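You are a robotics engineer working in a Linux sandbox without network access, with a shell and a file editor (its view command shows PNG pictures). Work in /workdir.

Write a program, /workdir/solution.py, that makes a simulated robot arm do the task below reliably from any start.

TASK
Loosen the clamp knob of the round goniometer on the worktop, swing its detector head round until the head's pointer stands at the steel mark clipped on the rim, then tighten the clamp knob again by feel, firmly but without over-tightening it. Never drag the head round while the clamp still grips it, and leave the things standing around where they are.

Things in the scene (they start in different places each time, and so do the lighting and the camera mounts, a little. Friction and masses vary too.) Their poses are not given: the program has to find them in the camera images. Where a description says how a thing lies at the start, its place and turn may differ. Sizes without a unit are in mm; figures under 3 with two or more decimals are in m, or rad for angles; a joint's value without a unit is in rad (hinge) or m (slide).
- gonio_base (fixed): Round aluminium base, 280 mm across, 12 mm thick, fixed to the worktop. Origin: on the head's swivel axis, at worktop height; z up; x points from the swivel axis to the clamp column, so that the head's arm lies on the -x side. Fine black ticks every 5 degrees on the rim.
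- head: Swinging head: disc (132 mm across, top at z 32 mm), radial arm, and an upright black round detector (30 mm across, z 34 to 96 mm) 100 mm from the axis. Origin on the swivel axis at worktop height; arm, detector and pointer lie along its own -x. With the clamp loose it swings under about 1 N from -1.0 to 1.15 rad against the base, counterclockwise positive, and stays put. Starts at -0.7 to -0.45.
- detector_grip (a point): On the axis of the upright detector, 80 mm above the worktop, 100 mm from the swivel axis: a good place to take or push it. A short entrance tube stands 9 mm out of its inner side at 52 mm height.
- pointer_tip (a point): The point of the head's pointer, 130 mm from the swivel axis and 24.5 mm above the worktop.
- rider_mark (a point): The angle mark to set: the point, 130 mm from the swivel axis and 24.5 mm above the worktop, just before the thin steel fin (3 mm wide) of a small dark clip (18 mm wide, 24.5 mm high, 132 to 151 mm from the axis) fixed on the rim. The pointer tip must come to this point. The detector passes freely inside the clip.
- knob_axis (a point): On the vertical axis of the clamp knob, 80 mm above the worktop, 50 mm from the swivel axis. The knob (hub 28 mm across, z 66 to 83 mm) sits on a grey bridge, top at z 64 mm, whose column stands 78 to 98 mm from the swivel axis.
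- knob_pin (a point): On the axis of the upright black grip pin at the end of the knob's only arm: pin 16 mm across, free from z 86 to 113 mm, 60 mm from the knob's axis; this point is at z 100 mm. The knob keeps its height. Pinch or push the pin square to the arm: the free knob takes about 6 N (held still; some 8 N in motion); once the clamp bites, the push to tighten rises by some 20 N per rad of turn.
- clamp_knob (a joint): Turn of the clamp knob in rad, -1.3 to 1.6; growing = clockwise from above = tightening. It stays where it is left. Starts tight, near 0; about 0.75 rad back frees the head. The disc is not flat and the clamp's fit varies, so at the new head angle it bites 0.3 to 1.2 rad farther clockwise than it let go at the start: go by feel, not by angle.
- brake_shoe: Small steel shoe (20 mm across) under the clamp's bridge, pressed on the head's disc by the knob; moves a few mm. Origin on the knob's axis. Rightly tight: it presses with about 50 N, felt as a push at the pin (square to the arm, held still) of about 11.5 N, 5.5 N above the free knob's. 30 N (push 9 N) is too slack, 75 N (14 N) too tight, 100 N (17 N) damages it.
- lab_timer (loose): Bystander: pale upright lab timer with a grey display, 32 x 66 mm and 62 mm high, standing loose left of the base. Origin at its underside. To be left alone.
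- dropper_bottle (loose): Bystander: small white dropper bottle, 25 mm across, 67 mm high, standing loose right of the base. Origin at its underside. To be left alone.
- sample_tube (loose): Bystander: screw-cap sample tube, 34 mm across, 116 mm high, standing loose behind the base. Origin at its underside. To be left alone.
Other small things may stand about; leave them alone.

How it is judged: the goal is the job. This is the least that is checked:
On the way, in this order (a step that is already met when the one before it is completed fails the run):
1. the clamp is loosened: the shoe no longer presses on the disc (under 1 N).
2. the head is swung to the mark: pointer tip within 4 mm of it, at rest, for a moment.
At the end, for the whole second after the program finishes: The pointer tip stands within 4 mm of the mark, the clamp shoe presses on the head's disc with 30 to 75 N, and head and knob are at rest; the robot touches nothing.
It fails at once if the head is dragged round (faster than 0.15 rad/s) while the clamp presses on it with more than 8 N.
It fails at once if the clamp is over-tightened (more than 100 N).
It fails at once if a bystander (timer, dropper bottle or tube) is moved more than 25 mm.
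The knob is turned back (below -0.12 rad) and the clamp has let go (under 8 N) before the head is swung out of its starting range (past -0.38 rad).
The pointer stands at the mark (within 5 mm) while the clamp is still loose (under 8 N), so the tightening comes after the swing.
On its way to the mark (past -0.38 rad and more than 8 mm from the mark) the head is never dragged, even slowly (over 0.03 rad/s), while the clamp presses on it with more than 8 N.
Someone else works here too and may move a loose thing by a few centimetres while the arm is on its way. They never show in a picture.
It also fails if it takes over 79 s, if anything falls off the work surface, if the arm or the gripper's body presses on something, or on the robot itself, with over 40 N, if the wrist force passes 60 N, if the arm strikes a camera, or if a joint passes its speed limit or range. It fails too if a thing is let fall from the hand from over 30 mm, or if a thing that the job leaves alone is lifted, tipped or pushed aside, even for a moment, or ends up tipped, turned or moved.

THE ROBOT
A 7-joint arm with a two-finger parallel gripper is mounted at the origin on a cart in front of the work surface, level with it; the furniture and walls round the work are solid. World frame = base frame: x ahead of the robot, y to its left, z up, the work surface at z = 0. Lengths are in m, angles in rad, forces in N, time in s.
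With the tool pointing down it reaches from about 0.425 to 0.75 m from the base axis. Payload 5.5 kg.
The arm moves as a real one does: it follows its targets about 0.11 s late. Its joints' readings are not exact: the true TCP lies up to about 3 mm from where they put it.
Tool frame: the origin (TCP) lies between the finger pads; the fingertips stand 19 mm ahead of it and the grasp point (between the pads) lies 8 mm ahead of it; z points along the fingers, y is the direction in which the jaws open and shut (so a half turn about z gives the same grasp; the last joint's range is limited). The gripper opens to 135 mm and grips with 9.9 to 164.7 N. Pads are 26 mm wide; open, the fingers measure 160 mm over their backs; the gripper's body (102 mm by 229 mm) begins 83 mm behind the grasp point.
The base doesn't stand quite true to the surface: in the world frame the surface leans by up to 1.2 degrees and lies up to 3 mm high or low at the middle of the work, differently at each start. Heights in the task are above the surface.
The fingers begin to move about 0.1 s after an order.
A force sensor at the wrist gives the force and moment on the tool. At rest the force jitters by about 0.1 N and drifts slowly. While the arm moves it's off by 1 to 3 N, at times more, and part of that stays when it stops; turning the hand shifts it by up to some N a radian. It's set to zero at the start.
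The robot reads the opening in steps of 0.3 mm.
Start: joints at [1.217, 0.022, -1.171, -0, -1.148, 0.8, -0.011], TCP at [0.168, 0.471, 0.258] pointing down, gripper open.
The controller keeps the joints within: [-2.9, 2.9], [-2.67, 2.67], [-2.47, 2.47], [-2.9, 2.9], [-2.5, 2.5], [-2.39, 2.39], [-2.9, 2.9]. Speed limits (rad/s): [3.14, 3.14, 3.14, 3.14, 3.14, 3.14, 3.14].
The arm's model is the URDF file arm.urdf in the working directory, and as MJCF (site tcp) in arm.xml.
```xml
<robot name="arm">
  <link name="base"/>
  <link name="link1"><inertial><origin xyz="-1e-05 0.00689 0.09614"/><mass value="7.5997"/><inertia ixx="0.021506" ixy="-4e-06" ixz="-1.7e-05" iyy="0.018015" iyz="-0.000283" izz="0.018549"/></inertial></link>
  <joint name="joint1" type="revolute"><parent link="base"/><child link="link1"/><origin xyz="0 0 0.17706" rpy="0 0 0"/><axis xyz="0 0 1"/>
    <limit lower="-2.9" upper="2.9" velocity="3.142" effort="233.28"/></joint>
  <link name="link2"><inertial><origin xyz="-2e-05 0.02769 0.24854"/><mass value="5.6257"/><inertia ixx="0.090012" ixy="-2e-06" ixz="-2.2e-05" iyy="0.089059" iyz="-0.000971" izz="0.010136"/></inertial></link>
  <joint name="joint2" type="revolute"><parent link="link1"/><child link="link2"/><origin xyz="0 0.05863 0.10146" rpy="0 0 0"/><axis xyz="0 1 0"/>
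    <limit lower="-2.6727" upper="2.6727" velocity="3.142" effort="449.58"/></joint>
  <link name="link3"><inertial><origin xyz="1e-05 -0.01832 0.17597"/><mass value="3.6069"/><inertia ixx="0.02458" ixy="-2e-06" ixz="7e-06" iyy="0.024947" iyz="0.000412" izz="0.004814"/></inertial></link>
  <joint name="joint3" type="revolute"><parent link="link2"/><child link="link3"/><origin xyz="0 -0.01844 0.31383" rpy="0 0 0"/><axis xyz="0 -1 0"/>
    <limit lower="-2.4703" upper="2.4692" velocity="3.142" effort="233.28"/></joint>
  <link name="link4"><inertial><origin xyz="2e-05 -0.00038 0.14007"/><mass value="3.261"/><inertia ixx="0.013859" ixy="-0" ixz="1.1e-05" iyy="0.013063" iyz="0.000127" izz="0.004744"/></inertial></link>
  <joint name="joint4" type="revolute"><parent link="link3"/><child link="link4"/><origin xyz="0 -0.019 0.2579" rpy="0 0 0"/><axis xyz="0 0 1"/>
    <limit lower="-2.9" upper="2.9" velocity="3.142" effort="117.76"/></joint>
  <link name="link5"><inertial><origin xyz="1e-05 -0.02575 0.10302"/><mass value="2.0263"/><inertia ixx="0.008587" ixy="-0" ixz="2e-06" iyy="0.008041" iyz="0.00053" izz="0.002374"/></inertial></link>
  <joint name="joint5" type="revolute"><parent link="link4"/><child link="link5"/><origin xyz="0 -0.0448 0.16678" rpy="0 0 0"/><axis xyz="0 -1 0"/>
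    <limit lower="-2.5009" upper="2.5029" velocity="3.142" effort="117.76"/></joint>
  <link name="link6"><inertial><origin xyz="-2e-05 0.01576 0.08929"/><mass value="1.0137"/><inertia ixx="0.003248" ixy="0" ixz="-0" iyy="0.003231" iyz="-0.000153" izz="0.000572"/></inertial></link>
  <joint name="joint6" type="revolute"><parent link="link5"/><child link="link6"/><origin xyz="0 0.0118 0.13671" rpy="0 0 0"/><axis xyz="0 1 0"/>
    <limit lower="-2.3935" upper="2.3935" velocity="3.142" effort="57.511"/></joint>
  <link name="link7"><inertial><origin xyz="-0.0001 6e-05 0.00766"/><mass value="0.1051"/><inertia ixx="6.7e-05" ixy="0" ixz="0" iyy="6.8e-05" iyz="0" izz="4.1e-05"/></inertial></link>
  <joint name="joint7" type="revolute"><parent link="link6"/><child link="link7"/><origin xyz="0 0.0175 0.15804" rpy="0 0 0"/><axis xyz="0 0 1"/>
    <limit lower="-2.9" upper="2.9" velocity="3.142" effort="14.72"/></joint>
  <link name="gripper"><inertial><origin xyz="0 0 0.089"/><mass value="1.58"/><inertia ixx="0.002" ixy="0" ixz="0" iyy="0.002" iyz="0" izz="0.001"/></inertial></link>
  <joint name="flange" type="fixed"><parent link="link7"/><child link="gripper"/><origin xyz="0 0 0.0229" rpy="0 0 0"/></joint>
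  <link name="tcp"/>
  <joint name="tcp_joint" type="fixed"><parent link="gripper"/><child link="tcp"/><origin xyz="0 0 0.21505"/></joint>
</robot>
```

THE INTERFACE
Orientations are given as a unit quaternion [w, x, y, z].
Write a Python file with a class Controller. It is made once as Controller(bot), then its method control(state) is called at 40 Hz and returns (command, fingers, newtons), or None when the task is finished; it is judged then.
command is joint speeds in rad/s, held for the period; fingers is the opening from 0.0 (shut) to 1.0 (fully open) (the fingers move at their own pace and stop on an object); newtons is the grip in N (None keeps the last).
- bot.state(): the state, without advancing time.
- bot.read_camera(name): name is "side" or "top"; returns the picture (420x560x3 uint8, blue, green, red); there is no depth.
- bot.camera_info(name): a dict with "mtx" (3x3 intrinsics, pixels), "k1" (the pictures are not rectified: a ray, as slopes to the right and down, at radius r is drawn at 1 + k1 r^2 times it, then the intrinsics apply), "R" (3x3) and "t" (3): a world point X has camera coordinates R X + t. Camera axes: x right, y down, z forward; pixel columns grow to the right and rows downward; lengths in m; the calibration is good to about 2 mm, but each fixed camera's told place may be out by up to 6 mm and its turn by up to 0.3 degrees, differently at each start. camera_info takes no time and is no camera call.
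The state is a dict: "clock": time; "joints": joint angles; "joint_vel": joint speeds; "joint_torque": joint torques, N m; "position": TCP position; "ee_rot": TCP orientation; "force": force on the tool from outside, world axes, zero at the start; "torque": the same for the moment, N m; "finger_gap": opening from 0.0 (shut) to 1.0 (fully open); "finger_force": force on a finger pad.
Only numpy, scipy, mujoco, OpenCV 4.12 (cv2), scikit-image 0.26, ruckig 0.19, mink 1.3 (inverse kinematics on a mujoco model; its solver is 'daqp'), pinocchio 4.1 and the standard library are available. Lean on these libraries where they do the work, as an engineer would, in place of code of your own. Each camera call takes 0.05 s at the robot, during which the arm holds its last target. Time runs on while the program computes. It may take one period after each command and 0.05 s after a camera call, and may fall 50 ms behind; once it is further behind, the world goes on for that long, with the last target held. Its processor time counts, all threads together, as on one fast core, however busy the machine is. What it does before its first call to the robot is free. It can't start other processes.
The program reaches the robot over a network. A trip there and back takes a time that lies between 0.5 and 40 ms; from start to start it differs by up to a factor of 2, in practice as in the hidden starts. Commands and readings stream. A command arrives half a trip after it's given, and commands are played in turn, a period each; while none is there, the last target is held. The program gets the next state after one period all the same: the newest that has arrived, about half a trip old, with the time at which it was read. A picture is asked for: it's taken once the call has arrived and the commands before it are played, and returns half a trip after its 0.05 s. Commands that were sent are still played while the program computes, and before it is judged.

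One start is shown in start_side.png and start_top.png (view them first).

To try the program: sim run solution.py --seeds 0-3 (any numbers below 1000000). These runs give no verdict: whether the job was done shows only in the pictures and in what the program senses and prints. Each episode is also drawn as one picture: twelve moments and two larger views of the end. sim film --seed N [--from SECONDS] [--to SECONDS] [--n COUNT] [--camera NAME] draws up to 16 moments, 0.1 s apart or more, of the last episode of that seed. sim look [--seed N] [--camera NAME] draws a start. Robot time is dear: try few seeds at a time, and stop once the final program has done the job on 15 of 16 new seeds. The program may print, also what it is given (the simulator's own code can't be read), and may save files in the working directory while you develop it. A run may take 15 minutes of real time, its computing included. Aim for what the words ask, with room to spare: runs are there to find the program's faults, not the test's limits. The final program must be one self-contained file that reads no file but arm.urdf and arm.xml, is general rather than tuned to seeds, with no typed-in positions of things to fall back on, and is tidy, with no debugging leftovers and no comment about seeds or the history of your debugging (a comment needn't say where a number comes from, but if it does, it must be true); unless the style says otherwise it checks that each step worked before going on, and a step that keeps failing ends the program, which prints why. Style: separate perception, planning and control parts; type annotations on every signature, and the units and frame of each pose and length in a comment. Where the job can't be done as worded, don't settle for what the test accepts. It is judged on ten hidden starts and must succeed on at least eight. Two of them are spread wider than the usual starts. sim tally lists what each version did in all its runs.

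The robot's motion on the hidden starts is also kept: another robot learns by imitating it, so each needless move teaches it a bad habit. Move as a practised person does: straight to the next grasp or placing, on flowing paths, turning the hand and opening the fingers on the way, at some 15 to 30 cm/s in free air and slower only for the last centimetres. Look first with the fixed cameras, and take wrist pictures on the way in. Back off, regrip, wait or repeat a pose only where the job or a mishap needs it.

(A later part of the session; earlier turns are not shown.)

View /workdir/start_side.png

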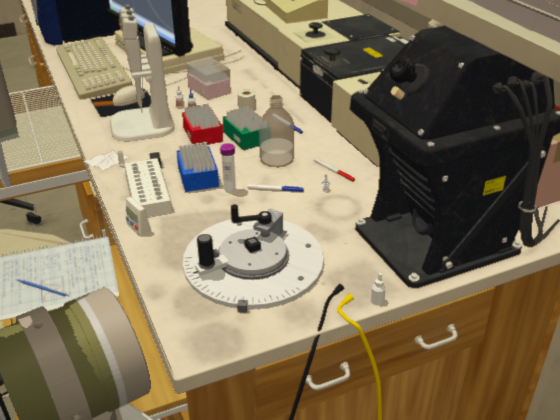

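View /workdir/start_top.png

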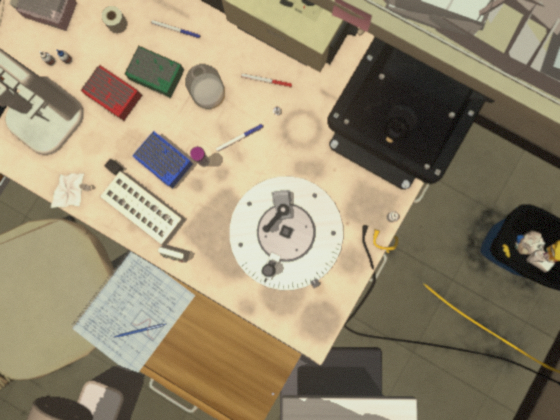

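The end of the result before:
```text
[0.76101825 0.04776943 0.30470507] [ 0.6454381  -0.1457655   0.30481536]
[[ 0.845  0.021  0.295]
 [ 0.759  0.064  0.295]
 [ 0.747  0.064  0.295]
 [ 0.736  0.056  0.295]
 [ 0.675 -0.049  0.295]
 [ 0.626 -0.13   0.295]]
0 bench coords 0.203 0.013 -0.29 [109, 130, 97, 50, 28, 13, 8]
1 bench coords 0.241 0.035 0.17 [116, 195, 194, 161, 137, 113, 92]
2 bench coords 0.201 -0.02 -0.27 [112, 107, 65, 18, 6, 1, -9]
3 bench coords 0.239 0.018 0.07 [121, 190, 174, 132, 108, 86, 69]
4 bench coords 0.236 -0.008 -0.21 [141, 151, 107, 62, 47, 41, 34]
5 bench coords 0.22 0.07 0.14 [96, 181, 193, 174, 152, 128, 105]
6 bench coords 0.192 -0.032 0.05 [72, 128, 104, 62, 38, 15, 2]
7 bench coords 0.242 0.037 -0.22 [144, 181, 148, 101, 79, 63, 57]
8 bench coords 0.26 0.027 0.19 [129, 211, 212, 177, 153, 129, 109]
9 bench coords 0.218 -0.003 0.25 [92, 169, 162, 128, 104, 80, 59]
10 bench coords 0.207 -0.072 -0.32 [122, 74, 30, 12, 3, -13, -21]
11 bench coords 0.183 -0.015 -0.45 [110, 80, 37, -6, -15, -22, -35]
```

```bash
cd /workdir; cat > dev/brk.py <<'E'
exec(open("dev/tperc.py").read().split("if __name__")[0])
d=pickle.load(open("data/r164432.pkl","rb")); o=[]
for n,tag,p,I in d["pics"]:
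    if tag in("h0","h5"):
        l=[l for l in d["log"] if l["tag"]==tag][-1]; R=Rotation.from_quat(l["ee_rot"],scalar_first=True); v=View(I,p); v.shift=np.array([-1.5,2.8] if n=="side" else [1.2,-.2])
        c=v.project(l["position"]+[0,0,.13]).astype(int)-[100,100]; c=c.clip(0); S=4.5
        im=cv2.resize(p[c[1]:c[1]+200,c[0]:c[0]+200],None,fx=S,fy=S,interpolation=cv2.INTER_CUBIC)
        P=lambda x:tuple(((v.project(l["position"]+R.apply(x))-c+.5)*S).astype(int).tolist())
        for z in(-.075,-.215):
            q=[[.051,.1145,z],[-.051,.1145,z],[-.051,-.1145,z],[.051,-.1145,z]]
            for a,b in zip(q,q[1:]+q[:1]): cv2.line(im,P(a),P(b),(0,0,255))
        for z in np.arange(-.2,-.05,.025):
            for x in(-.05,-.075,-.1,-.125): cv2.circle(im,P([x,0,z]),2,(0,255,0),-1)
        o.append(im)
cv2.imwrite("pics/o.png",np.vstack([np.hstack(o[:2]),np.hstack(o[2:])]))
E
python3 dev/brk.py
```

View /workdir/pics/o.png

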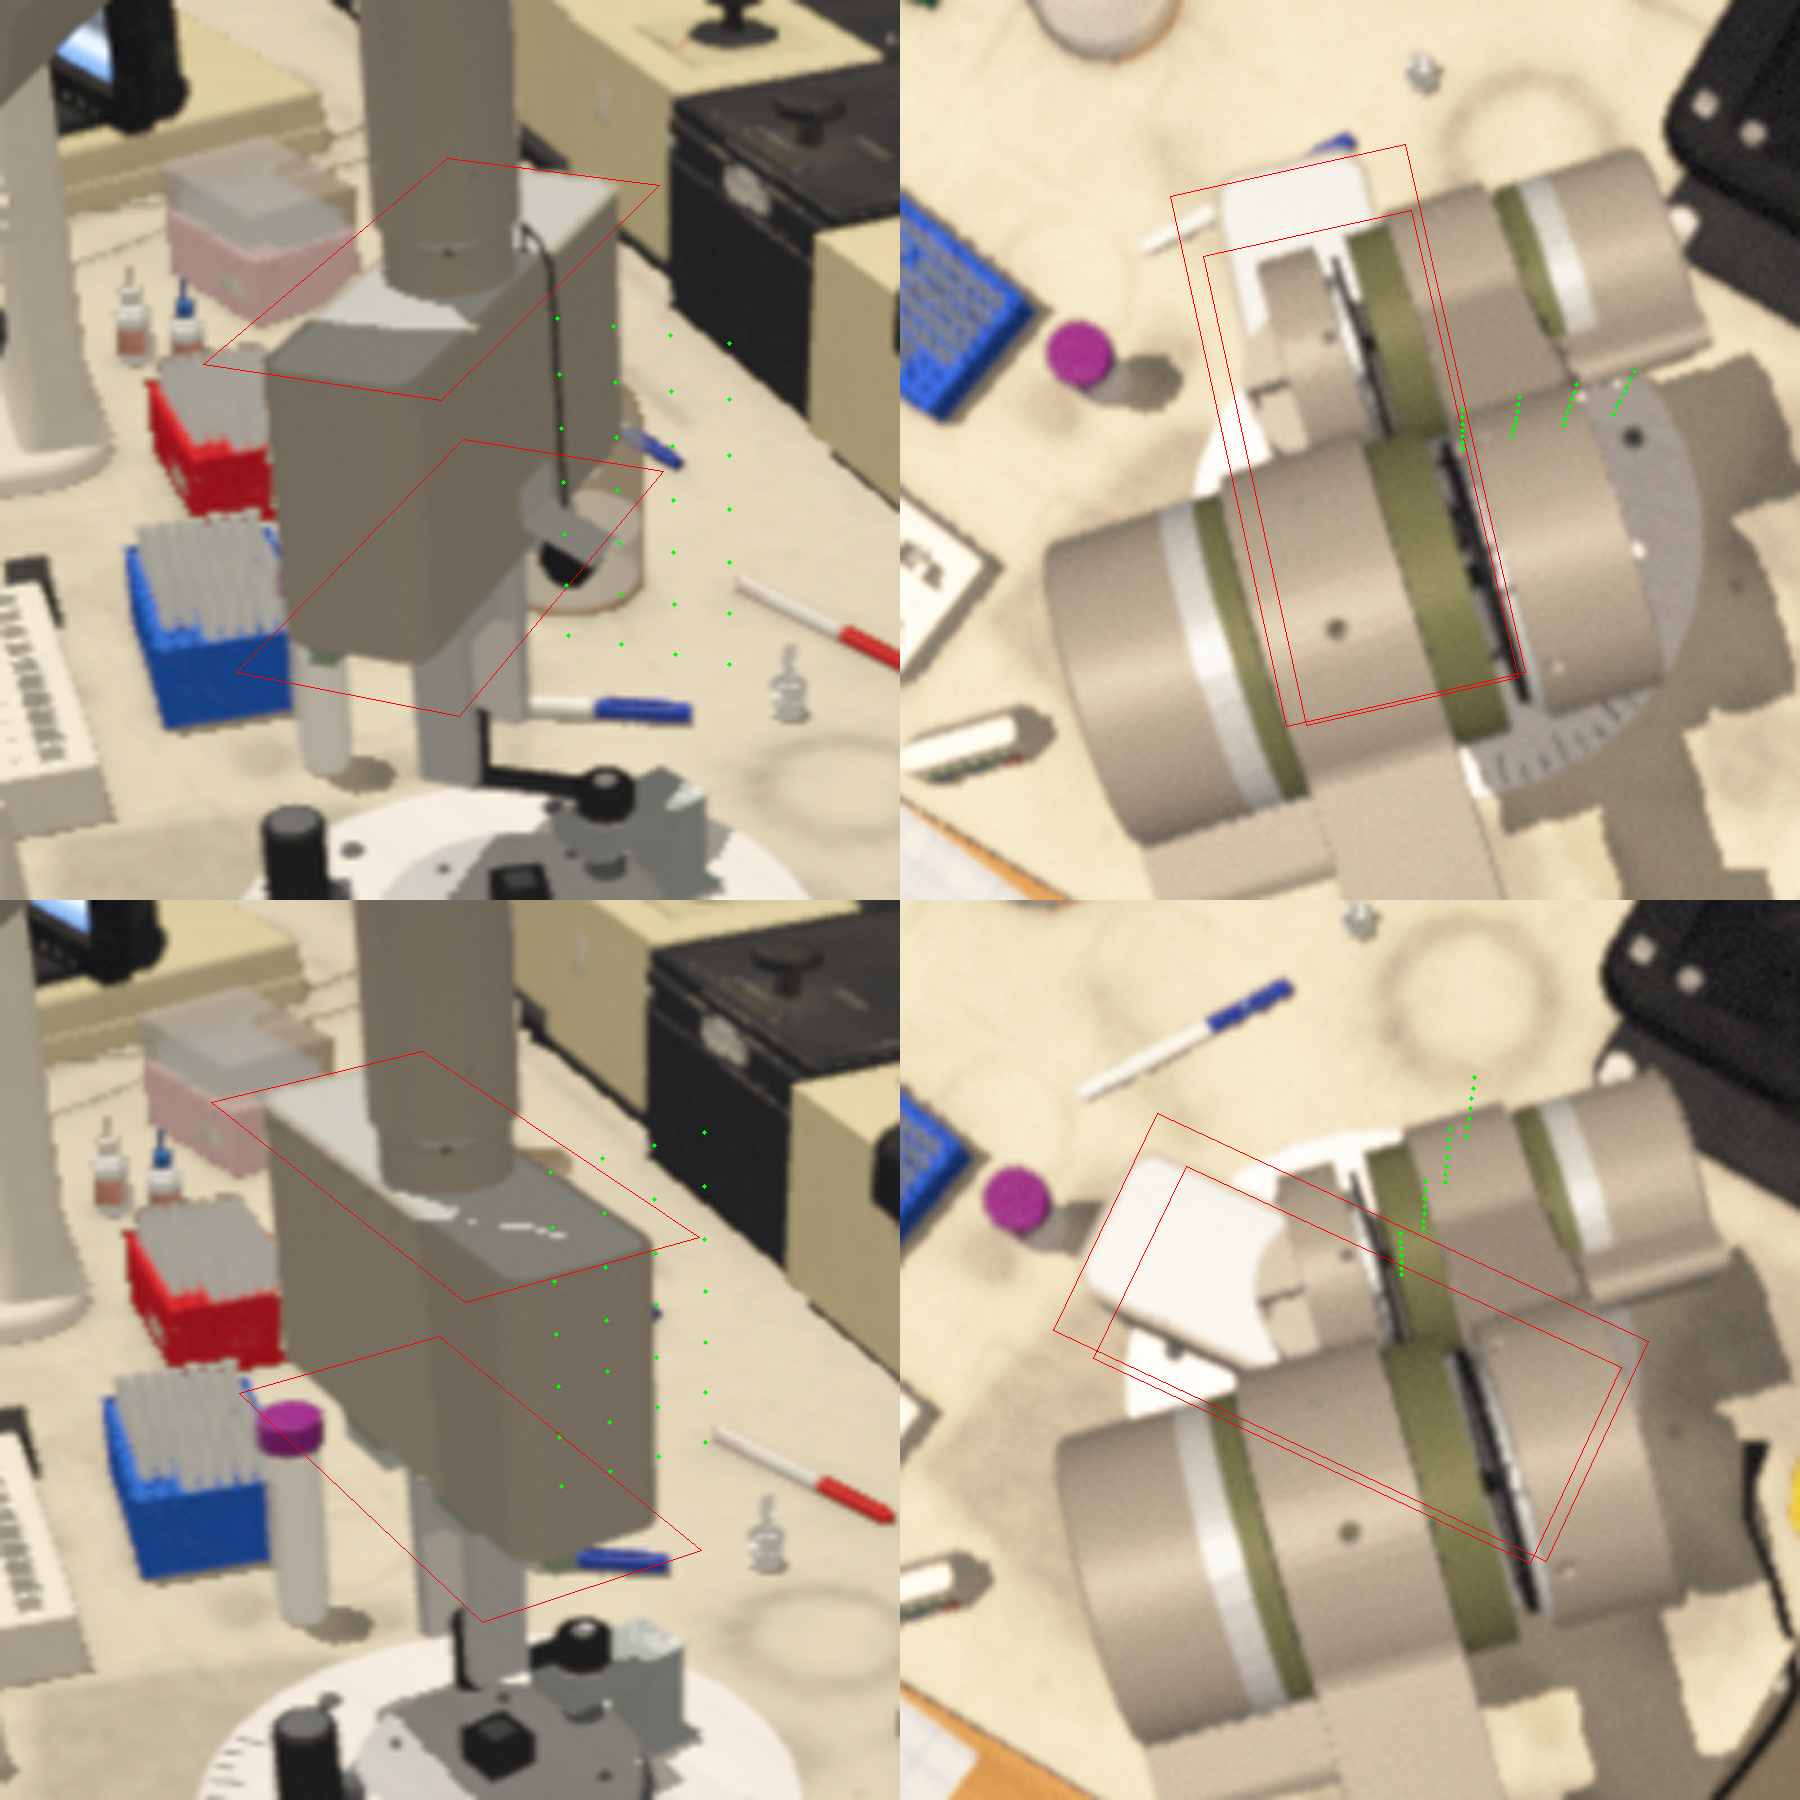

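```bash
cd /workdir; python3 - <<'E'
p=open("dev/part_perc.py").read()
p=p.replace('''        self.shift = np.zeros(2)  # px, makes up for the error in the camera's told pose
''','''        self.shift = np.zeros(2)  # px, makes up for the error in the camera's told pose
        self.covers: list[Array] = []  # px, convex polygons that the hand hides
''')
p=p.replace('''    def brightness(self''','''    def cover(self, corners: Array) -> None:
        """Disregard what the convex body with these corners (m, world) hides."""
        self.covers.append(cv2.convexHull(self.project(corners).astype(np.float32))[:, 0])

    def brightness(self''')
p=p.replace('''        result.append(Outline(part''','''        for cover in view.covers:
            keep &= ~inside(rim, cover)
        result.append(Outline(part''')
a=p.index("def refine("); 
p=p[:a]+'''def refine(views: list[View], scene: Scene, parts: list[Part], free: list[str], shift_views: bool) -> Scene:
    """Fit the named fields of the scene, and the views' shifts if asked, to the edges in the pictures."""
    edge_sigma, shift_sigma = 0.6, 2.0  # px
    priors = {"z": 0.002, "roll": 0.012, "pitch": 0.012}  # m, rad: spread of the worktop about level zero
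    shifted = views if shift_views else []

    def unpack(values: Array) -> Scene:
        for view, shift in zip(shifted, values[len(free):].reshape(-1, 2)):
            view.shift = shift.copy()
        return replace(scene, **dict(zip(free, values)))

    def residuals(values: Array, edges: list[tuple[View, Outline]]) -> Array:
        trial = unpack(values)
        misses = np.concatenate([np.sum((view.project(trial.place(e.mount, e.points)) - e.pixels) * e.normals, axis=1)
                                 for view, e in edges]) / edge_sigma
        return np.concatenate([np.sign(misses) * np.sqrt(np.log1p(misses**2)), values[len(free):] / shift_sigma,
                               [getattr(trial, name) / sigma for name, sigma in priors.items()]])

    values = np.concatenate([[getattr(scene, name) for name in free], *(view.shift for view in shifted)])
    for _ in range(3):
        current = unpack(values)
        edges = [(view, snap_to_edges(view, outline)) for view in views for outline in outlines(view, current, parts)]
        values = optimize.least_squares(residuals, values, args=(edges,), x_scale="jac", max_nfev=5).x
    return unpack(values)


def locate_goniometer(top: View, side: View) -> Scene:
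    """Pose and settings of the goniometer from an unobstructed picture of each camera."""
    views = [top, side]
    scene = find_base(top)
    scene = find_bearing([top], scene, "head", [DETECTOR], np.pi + np.arange(-1.0, 1.15, 0.04))
    scene = find_bearing([top], scene, "knob", [KNOB_ARM, PIN], np.arange(0.6, 3.7, 0.05))
    for view in views:
        view.shift = find_shift(view, scene, [part for part in PARTS if part.mount != "mark"])
    scene = find_bearing(views, scene, "mark", [CLIP, CLIP_FOOT], np.pi + np.arange(-0.4, 1.2, 0.025))
    scene = refine(views, scene, PARTS, [field.name for field in fields(Scene)], shift_views=True)
    needed = {"base": BOLTS, "detector": [DETECTOR], "knob": [KNOB_ARM, PIN], "mark": [CLIP, CLIP_FOOT]}
    for name, parts in needed.items():
        if visibility(views, scene, parts) < MIN_VISIBILITY:
            raise TaskError(f"cannot make out the goniometer's {name}")
    return scene


def locate_head(side: View, scene: Scene) -> float:
    """The detector's bearing (rad, base), looked for near the scene's, in a view whose shift is known."""
    scene = find_bearing([side], scene, "head", [DETECTOR], scene.head + np.arange(-0.2, 0.21, 0.025))
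    scene = refine([side], scene, [DETECTOR, ENTRANCE_TUBE], ["head"], shift_views=False)
    if visibility([side], scene, [DETECTOR]) < MIN_VISIBILITY:
        raise TaskError("cannot make out the detector near the mark")
    return scene.head


'''
a=p.index("def find_bearing"); b=p.index("def find_shift")
p=p[:a]+'''def find_bearing(views: list[View], scene: Scene, mount: str, parts: list[Part], bearings: Array) -> Scene:
    """The scene with the mount turned to that one of the bearings (rad, base) at which its parts fit best."""
    return max((replace(scene, **{mount: b}) for b in bearings), key=lambda trial: visibility(views, trial, parts))


'''+p[b:]
p=p.replace('''def find_base(''','''def visibility(views: list[View], scene: Scene, parts: list[Part]) -> float:
    """How well the pictures bear out the parts' silhouettes: near 0 if not at all, up to 1."""
    contrast = np.concatenate([edge_contrast(view, outline.pixels, outline.normals)
                               for view in views for outline in outlines(view, scene, parts)])
    return float(outline_score(contrast)) if len(contrast) >= 10 else 0.0


def find_base(''')
p=p.replace('''def nearest_edges(view: View, outline: Outline) -> tuple[Array, Array]:
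    """For each silhouette point, the edge found along its normal (px) and a weight in 0..1."""''','''def snap_to_edges(view: View, outline: Outline) -> Outline:
    """The outline with its pixels moved onto the picture's edges, and its normals scaled down where those are weak."""''')
p=p.replace('''    return outline.pixels + offset[:, None] * outline.normals, is_peak * np.clip(at / 25.0, 0.0, 1.0)''','''    weight = is_peak * np.clip(at / 25.0, 0.0, 1.0)
    return replace(outline, pixels=outline.pixels + offset[:, None] * outline.normals,
                   normals=weight[:, None] * outline.normals)''')
# one outline per mount
p=p.replace('''    """Points along the silhouette of one part in one view."""''','''    """Points along the silhouette of one mount's parts in one view."""''')
p=p.replace("    result = []\n","    by_mount: dict[str, list[tuple[Array, Array, Array]]] = {}\n")
p=p.replace('''        result.append(Outline(part.mount, points[keep], rim[keep], normals[keep] * (1 if part.dark else -1)))
    return result''','''        polarity = 1 if part.dark else -1
        by_mount.setdefault(part.mount, []).append((points[keep], rim[keep], polarity * normals[keep]))
    return [Outline(mount, *map(np.vstack, zip(*pieces))) for mount, pieces in by_mount.items()]''')
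p=p.replace('''class View:''','''MIN_VISIBILITY = 0.4  # the least silhouette score at which a part counts as seen


class View:''')
open("dev/part_perc.py","w").write(p)
h=open("dev/part_head.py").read().replace("import dataclass, replace","import dataclass, fields, replace").replace("import Callable, Generator","import Generator").replace("from collections.abc","from collections import deque\nfrom collections.abc")
h=h.replace('''UP = np''','''# The hand (m).
FULL_GAP = 0.135
FINGER_WIDTH, FINGER_THICKNESS, FINGER_REACH = 0.026, 0.0125, 0.019  # reach: tips ahead of the TCP
BODY_WIDTH, BODY_LENGTH, BODY_SETBACK = 0.102, 0.229, 0.075  # setback: body behind the TCP

PERIOD = 0.025  # s between commands
UP = np''')
h+='''@dataclass(frozen=True)
class Hand:
    """A pose of the downward-pointing hand."""

    position: Array  # m, world: the TCP
    jaw: float  # rad, world: bearing of the tool's y axis, not wrapped
    gap: float  # m between the pads


@dataclass(frozen=True)
class Pusher:
    """A way of turning the knob: a flat face of the fingers, held square to the pin's path, pushes the pin."""

    sense: int  # of the turn: 1 counterclockwise, -1 clockwise
    gap: float  # m between the pads
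    lead: float  # m by which the TCP runs ahead of the pin's axis
    skew: float  # rad from the knob's arm to the jaw bearing


'''
open("dev/part_head.py","w").write(h)
E
cat > dev/part_feel.py <<'E'
def hand_bodies(hand: Hand) -> list[Array]:
    """Corners (m, world) of boxes that enclose each finger and the gripper's body, with a margin."""
    margin = 0.005
    inner, outer = hand.gap / 2 - margin, hand.gap / 2 + FINGER_THICKNESS + margin
    finger = block(inner, outer, FINGER_WIDTH + 2 * margin, -FINGER_REACH - margin, BODY_SETBACK)
    body = block(-BODY_LENGTH / 2, BODY_LENGTH / 2, BODY_WIDTH, BODY_SETBACK - margin, 0.22)
    axes = np.array([heading(hand.jaw), heading(hand.jaw + np.pi / 2), UP])
    return [hand.position + corners @ axes for corners in (finger, finger * [-1, 1, 1], body)]


@dataclass(frozen=True)
class Touch:
    """What the hand senses of the pin at one moment."""

    clock: float  # s
    bearing: float  # rad, base: of a pin that lies against the pushing face
    push: float  # N square to the knob's arm that gives the sensed moment about the knob's axis
    outward: Array  # unit vector, world: along the pushing face, away from the knob's axis
    overhang: float  # m by which the pin is felt farther outward than the scene has it


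def feel_pin(scene: Scene, pusher: Pusher, hand: Hand, wrench: Array, clock: float) -> Touch:
    """Interpret the wrench on the tool (N, N m, world) as the pin bearing on the pusher's face."""
    face = scene.knob + wrap(hand.jaw - pusher.skew - scene.yaw - scene.knob)
    outward, forward = heading(scene.yaw + face), pusher.sense * heading(scene.yaw + face + np.pi / 2)
    from_axis = hand.position - scene.to_world(np.array([KNOB_OFFSET, 0.0, hand.position[2]]))
    ahead = np.clip(from_axis @ forward - pusher.lead, -PIN_ORBIT / 2, PIN_ORBIT / 2)
    along = np.sqrt(PIN_ORBIT**2 - ahead**2)
    normal, friction = -wrench[:3] @ forward, -wrench[:3] @ outward  # on the pin
    push = (normal * along + friction * (PIN_RADIUS - ahead)) / PIN_ORBIT
    contact = -(pusher.sense * wrench[5] + (pusher.lead + PIN_RADIUS) * friction) / max(normal, 1.0)
    return Touch(clock, face + pusher.sense * np.arcsin(ahead / PIN_ORBIT), push, outward,
                 from_axis @ outward + contact - along)


def felt_offset(scene: Scene, touches: list[Touch]) -> Array:
    """Offset (m, world) of the instrument from the scene's place, by a loosening stroke that began at the scene's knob."""
    first_sigma, overhang_sigma, camera_sigma = 0.001, 0.002 * np.sqrt(len(touches) / 3), 0.005  # m
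    forward = heading(scene.yaw + scene.knob + np.pi / 2)
    rows = [forward / first_sigma, *(t.outward / overhang_sigma for t in touches), *np.eye(3) / camera_sigma]
    values = [PIN_ORBIT * (touches[0].bearing - scene.knob) / first_sigma,
              *(t.overhang / overhang_sigma for t in touches), 0.0, 0.0, 0.0]
    return np.linalg.lstsq(np.array(rows), np.array(values), rcond=None)[0]


CLAMP_STIFFNESS = 20.0  # N of push per rad of turn once the clamp bites
KNOB_DAMPING = 4.0  # N of push per rad/s


def clamp_rise(touches: list[Touch]) -> float:
    """By how much (N) the push at the end of a tightening stroke exceeds the free knob's.

    Fits a level stretch and a ramp to the push against the turn, so that the sensor's offset and the knob's
    own friction drop out. Only readings from the turning knob count: at rest its friction is indeterminate.
    """
    clock, turn, push = np.array([(t.clock, touches[-1].bearing - t.bearing, t.push) for t in touches]).T
    if turn[0] > -0.3:
        return 0.0
    speed = ndimage.uniform_filter1d(np.gradient(turn, clock), 3)
    used = (speed > 0.05) & (turn > max(turn[0] + 0.08, -0.9))
    turn, push = turn[used], (push - KNOB_DAMPING * speed)[used]
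    bites = np.arange(max(turn[0] + 0.15, -0.5), 0.005, 0.005)
    ramps = np.maximum(turn - bites[:, None], 0.0)
    ramps, push = ramps - ramps.mean(axis=1, keepdims=True), push - push.mean()
    trust = 0.08  # rad^2, weight of the nominal stiffness against the readings
    slopes = (ramps @ push + trust * CLAMP_STIFFNESS) / (np.sum(ramps**2, axis=1) + trust)
    costs = np.sum((push - slopes[:, None] * ramps) ** 2, axis=1) + trust * (slopes - CLAMP_STIFFNESS) ** 2
    return float((-bites * slopes)[costs.argmin()])


E
cat > dev/part_plan.py <<'E'
# ------------------------------------------------------------------------------------------------
# Planning
# ------------------------------------------------------------------------------------------------

PIN_TCP_HEIGHT = 0.113  # m, base: puts the fingertips between the knob's arm and the pin's top
DETECTOR_TCP_HEIGHT = 0.094  # m, base: takes the detector near its top, so that the camera sees the rest
HOP_HEIGHT = 0.155  # m, base: of the TCP while it crosses above the pin

# To loosen, the open jaws straddle the pin, which forgives the cameras' error, and the rear pad pushes.
LOOSENER = Pusher(sense=1, gap=0.048, lead=0.048 / 2 - PIN_RADIUS, skew=-np.pi / 2)
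# To tighten, the side of the shut fingers pushes. That stroke runs on towards the back of the bench,
# and this way the gripper's long body lies across it instead of jutting out ahead.
TIGHTENER = Pusher(sense=-1, gap=0.001, lead=-FINGER_WIDTH / 2 - PIN_RADIUS, skew=0.0)


def pushing_pin(scene: Scene, pusher: Pusher, bearing: float) -> Hand:
    """The hand with the pusher's face against a pin at `bearing` (rad, base)."""
    tcp = np.array([PIN_ORBIT, pusher.sense * pusher.lead, PIN_TCP_HEIGHT])
    return Hand(replace(scene, knob=bearing).place("knob", tcp), scene.yaw + bearing + pusher.skew, pusher.gap)


def holding_detector(scene: Scene, bearing: float, gap: float) -> Hand:
    """The hand centred on a detector at `bearing` (rad, base), with the jaws (`gap`, m) along its path."""
    tcp = np.array([DETECTOR_ORBIT, 0.0, DETECTOR_TCP_HEIGHT])
    return Hand(replace(scene, head=bearing).place("head", tcp), scene.yaw + bearing - np.pi / 2, gap)


class Glide:
    """A jerk-limited motion of one coordinate (m or rad), whose goal and top speed may change on the way."""

    def __init__(self, start: float, goal: float, speed: float, acceleration: float) -> None:
        self.generator, self.output = ruckig.Ruckig(1, PERIOD), ruckig.OutputParameter(1)
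        self.input = ruckig.InputParameter(1)
        self.input.current_position = [start]
        self.input.max_acceleration, self.input.max_jerk = [acceleration], [6 * acceleration]
        self.aim(goal, speed)

    def aim(self, goal: float, speed: float) -> None:
        """Head for a new goal at a new top speed."""
        self.input.target_position, self.input.max_velocity = [goal], [speed]

    def __iter__(self) -> Iterator[float]:
        result = ruckig.Result.Working
        while result == ruckig.Result.Working:
            result = self.generator.update(self.input, self.output)
            self.output.pass_to_input(self.input)
            yield self.output.new_position[0]


def transfer(start: Hand, via: list[Array], goal: Hand, speed: float) -> Iterator[Hand]:
    """A flowing move guided by the points `via` (m, world), at up to `speed` (m/s) and slower at the end.

    The hand turns and the fingers go to their new gap on the way, once they are clear of the start.
    """
    points = np.array([start.position, *via, goal.position])
    degree = min(3, len(points) - 1)
    knots = np.r_[np.zeros(degree), np.linspace(0, 1, len(points) - degree + 1), np.ones(degree)]
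    curve = interpolate.BSpline(knots, points, degree)(np.linspace(0, 1, 300))
    distances = np.r_[0.0, np.cumsum(np.linalg.norm(np.diff(curve, axis=0), axis=1))]
    path, length = interpolate.CubicSpline(distances, curve), distances[-1]
    speed = min(speed, TURN_RATE * (length - 0.03) / max(1.5 * abs(goal.jaw - start.jaw), 1e-6))
    glide = Glide(0.0, length, speed, 0.7)
    for distance in glide:
        if length - distance < 0.05:
            glide.aim(length, min(speed, 0.10))
        share = np.clip((distance - 0.015) / (length - 0.03), 0.0, 1.0)
        jaw = start.jaw + share**2 * (3 - 2 * share) * (goal.jaw - start.jaw)
        yield Hand(path(distance), jaw, start.gap if distance < 0.04 else goal.gap)


def approach(start: Hand, goal: Hand) -> Iterator[Hand]:
    """From afar, above the things on the bench, and down onto the goal."""
    return transfer(start, [goal.position + 0.12 * UP, goal.position + 0.06 * UP], goal, 0.28)


def hop(scene: Scene, start: Hand, goal: Hand) -> Iterator[Hand]:
    """Up off one handle of the instrument, over the pin's top and down onto the other."""
    over_start, over_goal = (np.r_[hand.position[:2], scene.z + HOP_HEIGHT] for hand in (start, goal))
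    via = [(start.position + 2 * over_start) / 3, over_start, over_goal, (goal.position + 2 * over_goal) / 3]
    return transfer(start, via, goal, 0.20)


def withdrawal(scene: Scene, bearing: float) -> Iterator[Hand]:
    """Back off the tightened pin at `bearing` (rad, base) and rise clear of it."""
    start, behind = pushing_pin(scene, TIGHTENER, bearing), pushing_pin(scene, TIGHTENER, bearing + 0.2).position
    end = replace(start, position=2 * behind - start.position + 0.06 * UP)
    return transfer(start, [behind], end, 0.15)


E
sed -i 's|^HOP_HEIGHT.*|&\nTURN_RATE = 2.0  # rad/s, the fastest the hand turns|' dev/part_plan.py
cat > dev/part_arm.py <<'E'
# ------------------------------------------------------------------------------------------------
# Control
# ------------------------------------------------------------------------------------------------

class Arm:
    """Turns a stream of hand poses into joint speeds.

    Friction holds the joints short of their targets by enough to put the TCP several mm off. That shortfall
    is observed, against a model of the arm's lag, and added to the targets.
    """

    DELAY, LAG, OBSERVER_LAG = 0.065, 0.06, 0.10  # s

    def __init__(self) -> None:
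        model = mujoco.MjModel.from_xml_path(str(Path(__file__).with_name("arm.xml")))
        self.configuration = mink.Configuration(model)
        self.tcp_task = mink.FrameTask("tcp", "site", position_cost=1.0, orientation_cost=0.3)
        self.posture_task = mink.PostureTask(model, cost=1e-3, gain=0.05)
        self.limits = [mink.ConfigurationLimit(model, min_distance_from_limits=0.06),
                       mink.VelocityLimit(model, {f"joint{i}": 2.4 for i in range(1, 8)})]
        self.targets: deque[tuple[float, Array]] = deque(maxlen=8)  # s, rad
        self.target, self.expected, self.shortfall = np.zeros((3, model.nq))  # rad

    def start_at(self, joints: Array) -> None:
        """Take the joints (rad) as the present target and the preferred posture."""
        self.configuration.update(joints)
        self.posture_task.set_target(joints)
        self.target = self.expected = joints

    def speeds_to(self, hand: Hand, state: State) -> Array:
        """Joint speeds (rad/s) that bring the arm's target to the pose in one period."""
        axes = np.column_stack([heading(hand.jaw + np.pi / 2), heading(hand.jaw), -UP])
        self.tcp_task.set_target(mink.SE3.from_rotation_and_translation(mink.SO3.from_matrix(axes), hand.position))
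        step = mink.solve_ik(self.configuration, [self.tcp_task, self.posture_task], PERIOD, "daqp",
                             damping=1e-8, limits=self.limits)
        self.configuration.integrate_inplace(step, PERIOD)
        self.observe(state)
        previous, self.target = self.target, self.configuration.q + self.shortfall
        return (self.target - previous) / PERIOD

    def observe(self, state: State) -> None:
        """Update the shortfall from the measured joints."""
        self.targets.append((state["clock"], self.target))
        clocks, targets = zip(*self.targets)
        delayed = np.array([np.interp(state["clock"] - self.DELAY, clocks, joint) for joint in zip(*targets)])
        self.expected = delayed + np.exp(-PERIOD / self.LAG) * (self.expected - delayed)
        shortfall = np.clip(self.expected - state["joints"], -0.015, 0.015)
        self.shortfall = shortfall + np.exp(-PERIOD / self.OBSERVER_LAG) * (self.shortfall - shortfall)


E
cat > dev/part_ctl.py <<'E'
ATTEMPTS = 3
LIGHT_GRIP, FIRM_GRIP = 10.0, 60.0  # N: to pinch the detector; to keep the fingers stiff when they push
FORCE_LIMIT = 38.0  # N at the wrist: more than any step of the job takes
CONTACT_PUSH = 3.0  # N: half of what the free knob takes
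LOOSENING_TURN, LOOSENING_SPEED = 0.85, 0.7  # rad, rad/s
TIGHTENING_SPEED = 0.45  # rad/s
TIGHT_RISE, RISE_TOLERANCE = 5.5, 1.5  # N of push above the free knob's
SWING_SPEED = 0.9  # rad/s
DRAG_LIMIT = 6.0  # N along the detector's path; the free head takes about 1 N
AIM_TOLERANCE, KEEP_TOLERANCE = 0.0012, 0.0025  # m from pointer to mark: to let go; to accept afterwards
DETECTOR_GAP = 0.052  # m between the pads while they pass the detector

Steps = Generator[Hand, None, None]


class Controller:
    """Runs the job as a sequence of steps, each of which yields one hand pose per period."""

    scene: Scene  # as the cameras see it
    side_shift: Array  # px
    state: State
    hand: Hand  # the pose last commanded

    def __init__(self, bot: Any) -> None:
        self.bot = bot
        self.arm = Arm()
        self.grip = FIRM_GRIP
        self.offset = np.zeros(3)  # m, world: from where the cameras see the instrument to where the hand feels it
        self.wrenches: deque[Array] = deque(maxlen=6)  # N and N m, world: the latest readings
        self.steps = self.job()

    def control(self, state: State) -> Command | None:
        """The next command, or None when the job is over."""
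        self.state = state
        self.wrenches.append(np.r_[state["force"], state["torque"]])
        try:
            if np.linalg.norm(state["force"]) > FORCE_LIMIT:
                raise TaskError("the hand ran into something")
            self.hand = next(self.steps)
        except StopIteration:
            return None
        except TaskError as error:
            print(f"Stopped: {error}.")
            return None
        return self.arm.speeds_to(self.hand, state), self.hand.gap / FULL_GAP, self.grip

    def job(self) -> Steps:
        """The whole task."""
        self.arm.start_at(self.state["joints"])
        self.hand = self.measured_hand()
        self.survey()
        yield from self.loosen()
        yield from self.set_head()
        rise = yield from self.tighten()
        miss = self.pointer_miss()
        if abs(miss) > KEEP_TOLERANCE:
            raise TaskError(f"the pointer stands {1000 * abs(miss):.1f} mm from the mark after tightening")
        print(f"Done: pointer {1000 * abs(miss):.1f} mm from the mark, push {rise:.1f} N above the free knob's.")

    # Sensing

    @property
    def felt(self) -> Scene:
        """The scene placed where the arm's own readings have it."""
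        return replace(self.scene, x=self.scene.x + self.offset[0], y=self.scene.y + self.offset[1])

    def measured_hand(self) -> Hand:
        """The hand's pose by the robot's readings."""
        jaw_axis = Rotation.from_quat(self.state["ee_rot"], scalar_first=True).as_matrix()[:, 1]
        jaw = np.pi / 2 + wrap(np.arctan2(jaw_axis[1], jaw_axis[0]) - np.pi / 2)
        return Hand(self.state["position"], jaw, self.state["finger_gap"] * FULL_GAP)

    def look(self, camera: str) -> View:
        """Take a picture."""
        return View(self.bot.camera_info(camera), self.bot.read_camera(camera))

    def survey(self) -> None:
        """Find the goniometer."""
        top, side = self.look("top"), self.look("side")
        self.scene = locate_goniometer(top, side)
        self.side_shift = side.shift

    def pointer_miss(self) -> float:
        """Look past the hand at the head; return how far (m) the pointer is counterclockwise of the mark."""
        side = self.look("side")
        side.shift = self.side_shift
        for corners in hand_bodies(self.measured_hand()):
            side.cover(corners - self.offset)
        self.scene = replace(self.scene, head=locate_head(side, self.scene))
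        return POINTER_ORBIT * (self.scene.head - self.scene.mark)

    def touch(self, pusher: Pusher, zero: Array) -> Touch:
        """Feel the pin; `zero` is the wrench (N, N m, world) read without contact."""
        return feel_pin(self.felt, pusher, self.measured_hand(), self.wrenches[-1] - zero, self.state["clock"])

    # Steps

    def hold(self, seconds: float) -> Steps:
        """Keep the last pose."""
        yield from [self.hand] * round(seconds / PERIOD)

    def loosen(self) -> Steps:
        """Turn the knob back, and learn from the stroke where exactly the instrument stands."""
        bearing = self.scene.knob - LOOSENER.lead / PIN_ORBIT
        yield from approach(self.hand, pushing_pin(self.felt, LOOSENER, bearing))
        zero = np.mean(self.wrenches, axis=0)
        touches: list[Touch] = []
        glide = Glide(bearing, self.scene.knob + LOOSENING_TURN, LOOSENING_SPEED, 2.5)
        for bearing in glide:
            if self.state["finger_force"] > 0.5:
                touches.append(self.touch(LOOSENER, zero))
                glide.aim(touches[0].bearing + LOOSENING_TURN, LOOSENING_SPEED)
            yield pushing_pin(self.felt, LOOSENER, bearing)
        if not touches or touches[-1].bearing - touches[0].bearing < LOOSENING_TURN - 0.15:
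            raise TaskError("the pad missed the knob's pin or slipped off it")
        self.offset = felt_offset(self.scene, touches)
        self.scene = replace(self.scene, knob=self.scene.knob + LOOSENING_TURN)
        self.hand = replace(self.hand, gap=self.hand.gap + 0.008)

    def set_head(self) -> Steps:
        """Bring the pointer to the mark, and the hand behind the pin."""
        for _ in range(ATTEMPTS):
            yield from self.swing()
            yield from hop(self.felt, self.hand, pushing_pin(self.felt, TIGHTENER, self.scene.knob + 0.15))
            if abs(self.pointer_miss()) < KEEP_TOLERANCE:
                return
        raise TaskError("the head does not stay at the mark")

    def swing(self) -> Steps:
        """Pinch the detector, swing it to the mark, correct by eye and let go."""
        bearing = self.scene.head
        yield from hop(self.felt, self.hand, holding_detector(self.felt, bearing, DETECTOR_GAP))
        zero = np.mean(self.wrenches, axis=0)
        yield from self.pinch_detector()
        for _ in range(2 * ATTEMPTS):
            for bearing in Glide(bearing, bearing + self.scene.mark - self.scene.head, SWING_SPEED, 2.0):
                if abs((np.mean(self.wrenches, axis=0) - zero)[:3] @ heading(self.hand.jaw)) > DRAG_LIMIT:
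                    raise TaskError("the head does not swing freely")
                yield holding_detector(self.felt, bearing, 0.0)
            yield from self.hold(0.35)
            self.scene = replace(self.scene, head=self.scene.mark)
            if abs(self.pointer_miss()) < AIM_TOLERANCE:
                break
        else:
            raise TaskError("cannot bring the pointer to the mark")
        self.hand = replace(self.hand, gap=DETECTOR_GAP)
        yield from self.hold(0.1)
        self.grip = FIRM_GRIP

    def pinch_detector(self) -> Steps:
        """Shut the fingers lightly until they hold something as thick as the detector."""
        self.grip = LIGHT_GRIP
        for _ in range(round(1.5 / PERIOD)):
            yield replace(self.hand, gap=0.0)
            thickness = self.measured_hand().gap
            if self.state["finger_force"] > 0.6 * LIGHT_GRIP and abs(thickness - 2 * DETECTOR_RADIUS) < 0.003:
                return
        raise TaskError("the fingers did not close on the detector")

    def tighten(self) -> Generator[Hand, None, float]:
        """Turn the knob on until the push has risen as it should, and leave; return that rise (N)."""
        bearing = self.scene.knob + 0.15
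        end_stop = self.scene.knob - LOOSENING_TURN - 1.55
        zero = np.mean(self.wrenches, axis=0)
        touches: list[Touch] = []
        rise = 0.0
        for _ in range(ATTEMPTS):
            glide = Glide(bearing, bearing - (TIGHT_RISE - rise) / CLAMP_STIFFNESS, TIGHTENING_SPEED, 2.5)
            for next_bearing in glide:
                if next_bearing > bearing:
                    break
                bearing = next_bearing
                touch = self.touch(TIGHTENER, zero)
                if touches or touch.push > CONTACT_PUSH:
                    touches.append(touch)
                    rise = clamp_rise(touches)
                glide.aim(max(touch.bearing - (TIGHT_RISE - rise) / CLAMP_STIFFNESS, end_stop), TIGHTENING_SPEED)
                yield pushing_pin(self.felt, TIGHTENER, bearing)
            for hand in self.hold(0.2):
                touches.append(self.touch(TIGHTENER, zero))
                yield hand
            rise = clamp_rise(touches)
            if rise > TIGHT_RISE - RISE_TOLERANCE:
                break
        yield from withdrawal(self.felt, bearing)
        if abs(rise - TIGHT_RISE) > RISE_TOLERANCE:
            raise TaskError(f"the push on the knob rose by {rise:.1f} N instead of {TIGHT_RISE} N")
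        return rise
E
cat > dev/part_log.py <<'E'


import pickle as _p, time as _t
_C=Controller
class Controller(_C):
    def __init__(s,bot):
        super().__init__(bot); s.log=[]; s.pics=[]; s.T=[]
    def tagname(s):
        g=s.steps; n=[]
        while g is not None and hasattr(g,"gi_code"): n.append(g.gi_code.co_name); g=g.gi_yieldfrom
        return n[-1][:6]
    def look(s,n):
        p=s.bot.read_camera(n); s.pics.append((n,s.state["clock"],p,s.bot.camera_info(n))); return View(s.bot.camera_info(n),p)
    def survey(s): super().survey(); s.scene0=s.scene
    def pointer_miss(s):
        m=super().pointer_miss(); print(f"t={s.state['clock']:.2f} miss {m*1e3:.2f}"); return m
    def touch(s,p,z):
        t=super().touch(p,z); s.T.append(dict(vars(t),sense=p.sense,ff=s.state["finger_force"])); return t
    def control(s,st):
        r=super().control(st)
        if r is None:
            k=int(abs(s.pics[0][3]['t'][0])*1e6); print("log",k,"offset",(s.offset*1e3).round(1),"base",np.round([s.scene0.x,s.scene0.y,s.scene0.yaw,s.scene0.mark-np.pi],3))
            _p.dump(dict(log=s.log,pics=s.pics,scene=vars(s.scene0),T=s.T,offset=s.offset,shift=s.side_shift),open(f"/workdir/data/r{k}.pkl","wb"))
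        else: s.log.append(dict(st,tag=s.tagname(),cmd=s.hand.position,jaw=s.hand.jaw,q=s.arm.configuration.q,v=r[0]))
        return r
E
cat > dev/build.sh <<'E'
cd /workdir; cat dev/part_{head,perc,feel,plan,arm,ctl}.py > solution.py; cat solution.py dev/part_log.py > explore.py
E
python3 - <<'E'
p=open("dev/plot.py").read()
p=p.replace('e=R.inv().apply(A("position")-A("cmd"))*1e3','C=A("cmd"); e=R.inv().apply(A("position")-np.array([np.interp(t-.145,t,c) for c in C.T]).T)*1e3').replace("clip(-4,4)","clip(-6,6)")
p+='''
    o=[]
    for s in(1,-1):
        T=[x for x in d["T"] if x["sense"]==s]; g=lambda k:np.array([x[k] for x in T])
        if T: o.append(chart(s*g("bearing"),[g("push"),2*g("ff"),(g("overhang")*1e3).clip(-8,8)],["push","2ff","over"],H=450,marks=[(s*b,f"{b:.1f}") for b in np.arange(1,3.4,.1)]))
    cv2.imwrite("pics/push.png",np.vstack(o))
'''
open("dev/plot.py","w").write(p)
E
bash dev/build.sh; sim run explore.py --seeds 0-0 --film; python3 dev/plot.py data/r164432.pkl
```

View /workdir/pics/plot.png

View /workdir/pics/push.png

```text
seed 0: ran (16.63 s, 0.26 s of it while the program computed)
  peaks (forces smoothed over 0.04 s; joint_speed as a share of its limit): {'wrist_N': 19.83, 'joint_speed': 0.68}
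  printed:
    t=8.42 miss -0.06
    t=10.53 miss 0.06
    t=15.27 miss 0.18
    Done: pointer 0.2 mm from the mark, push 5.3 N above the free knob's.
    log 164432 offset [-4.8  0.1  0. ] base [ 0.593  0.163 -0.286  0.001]
seed 0 drawn, picture: /workdir/pics/film_16_0.png
1 run
```

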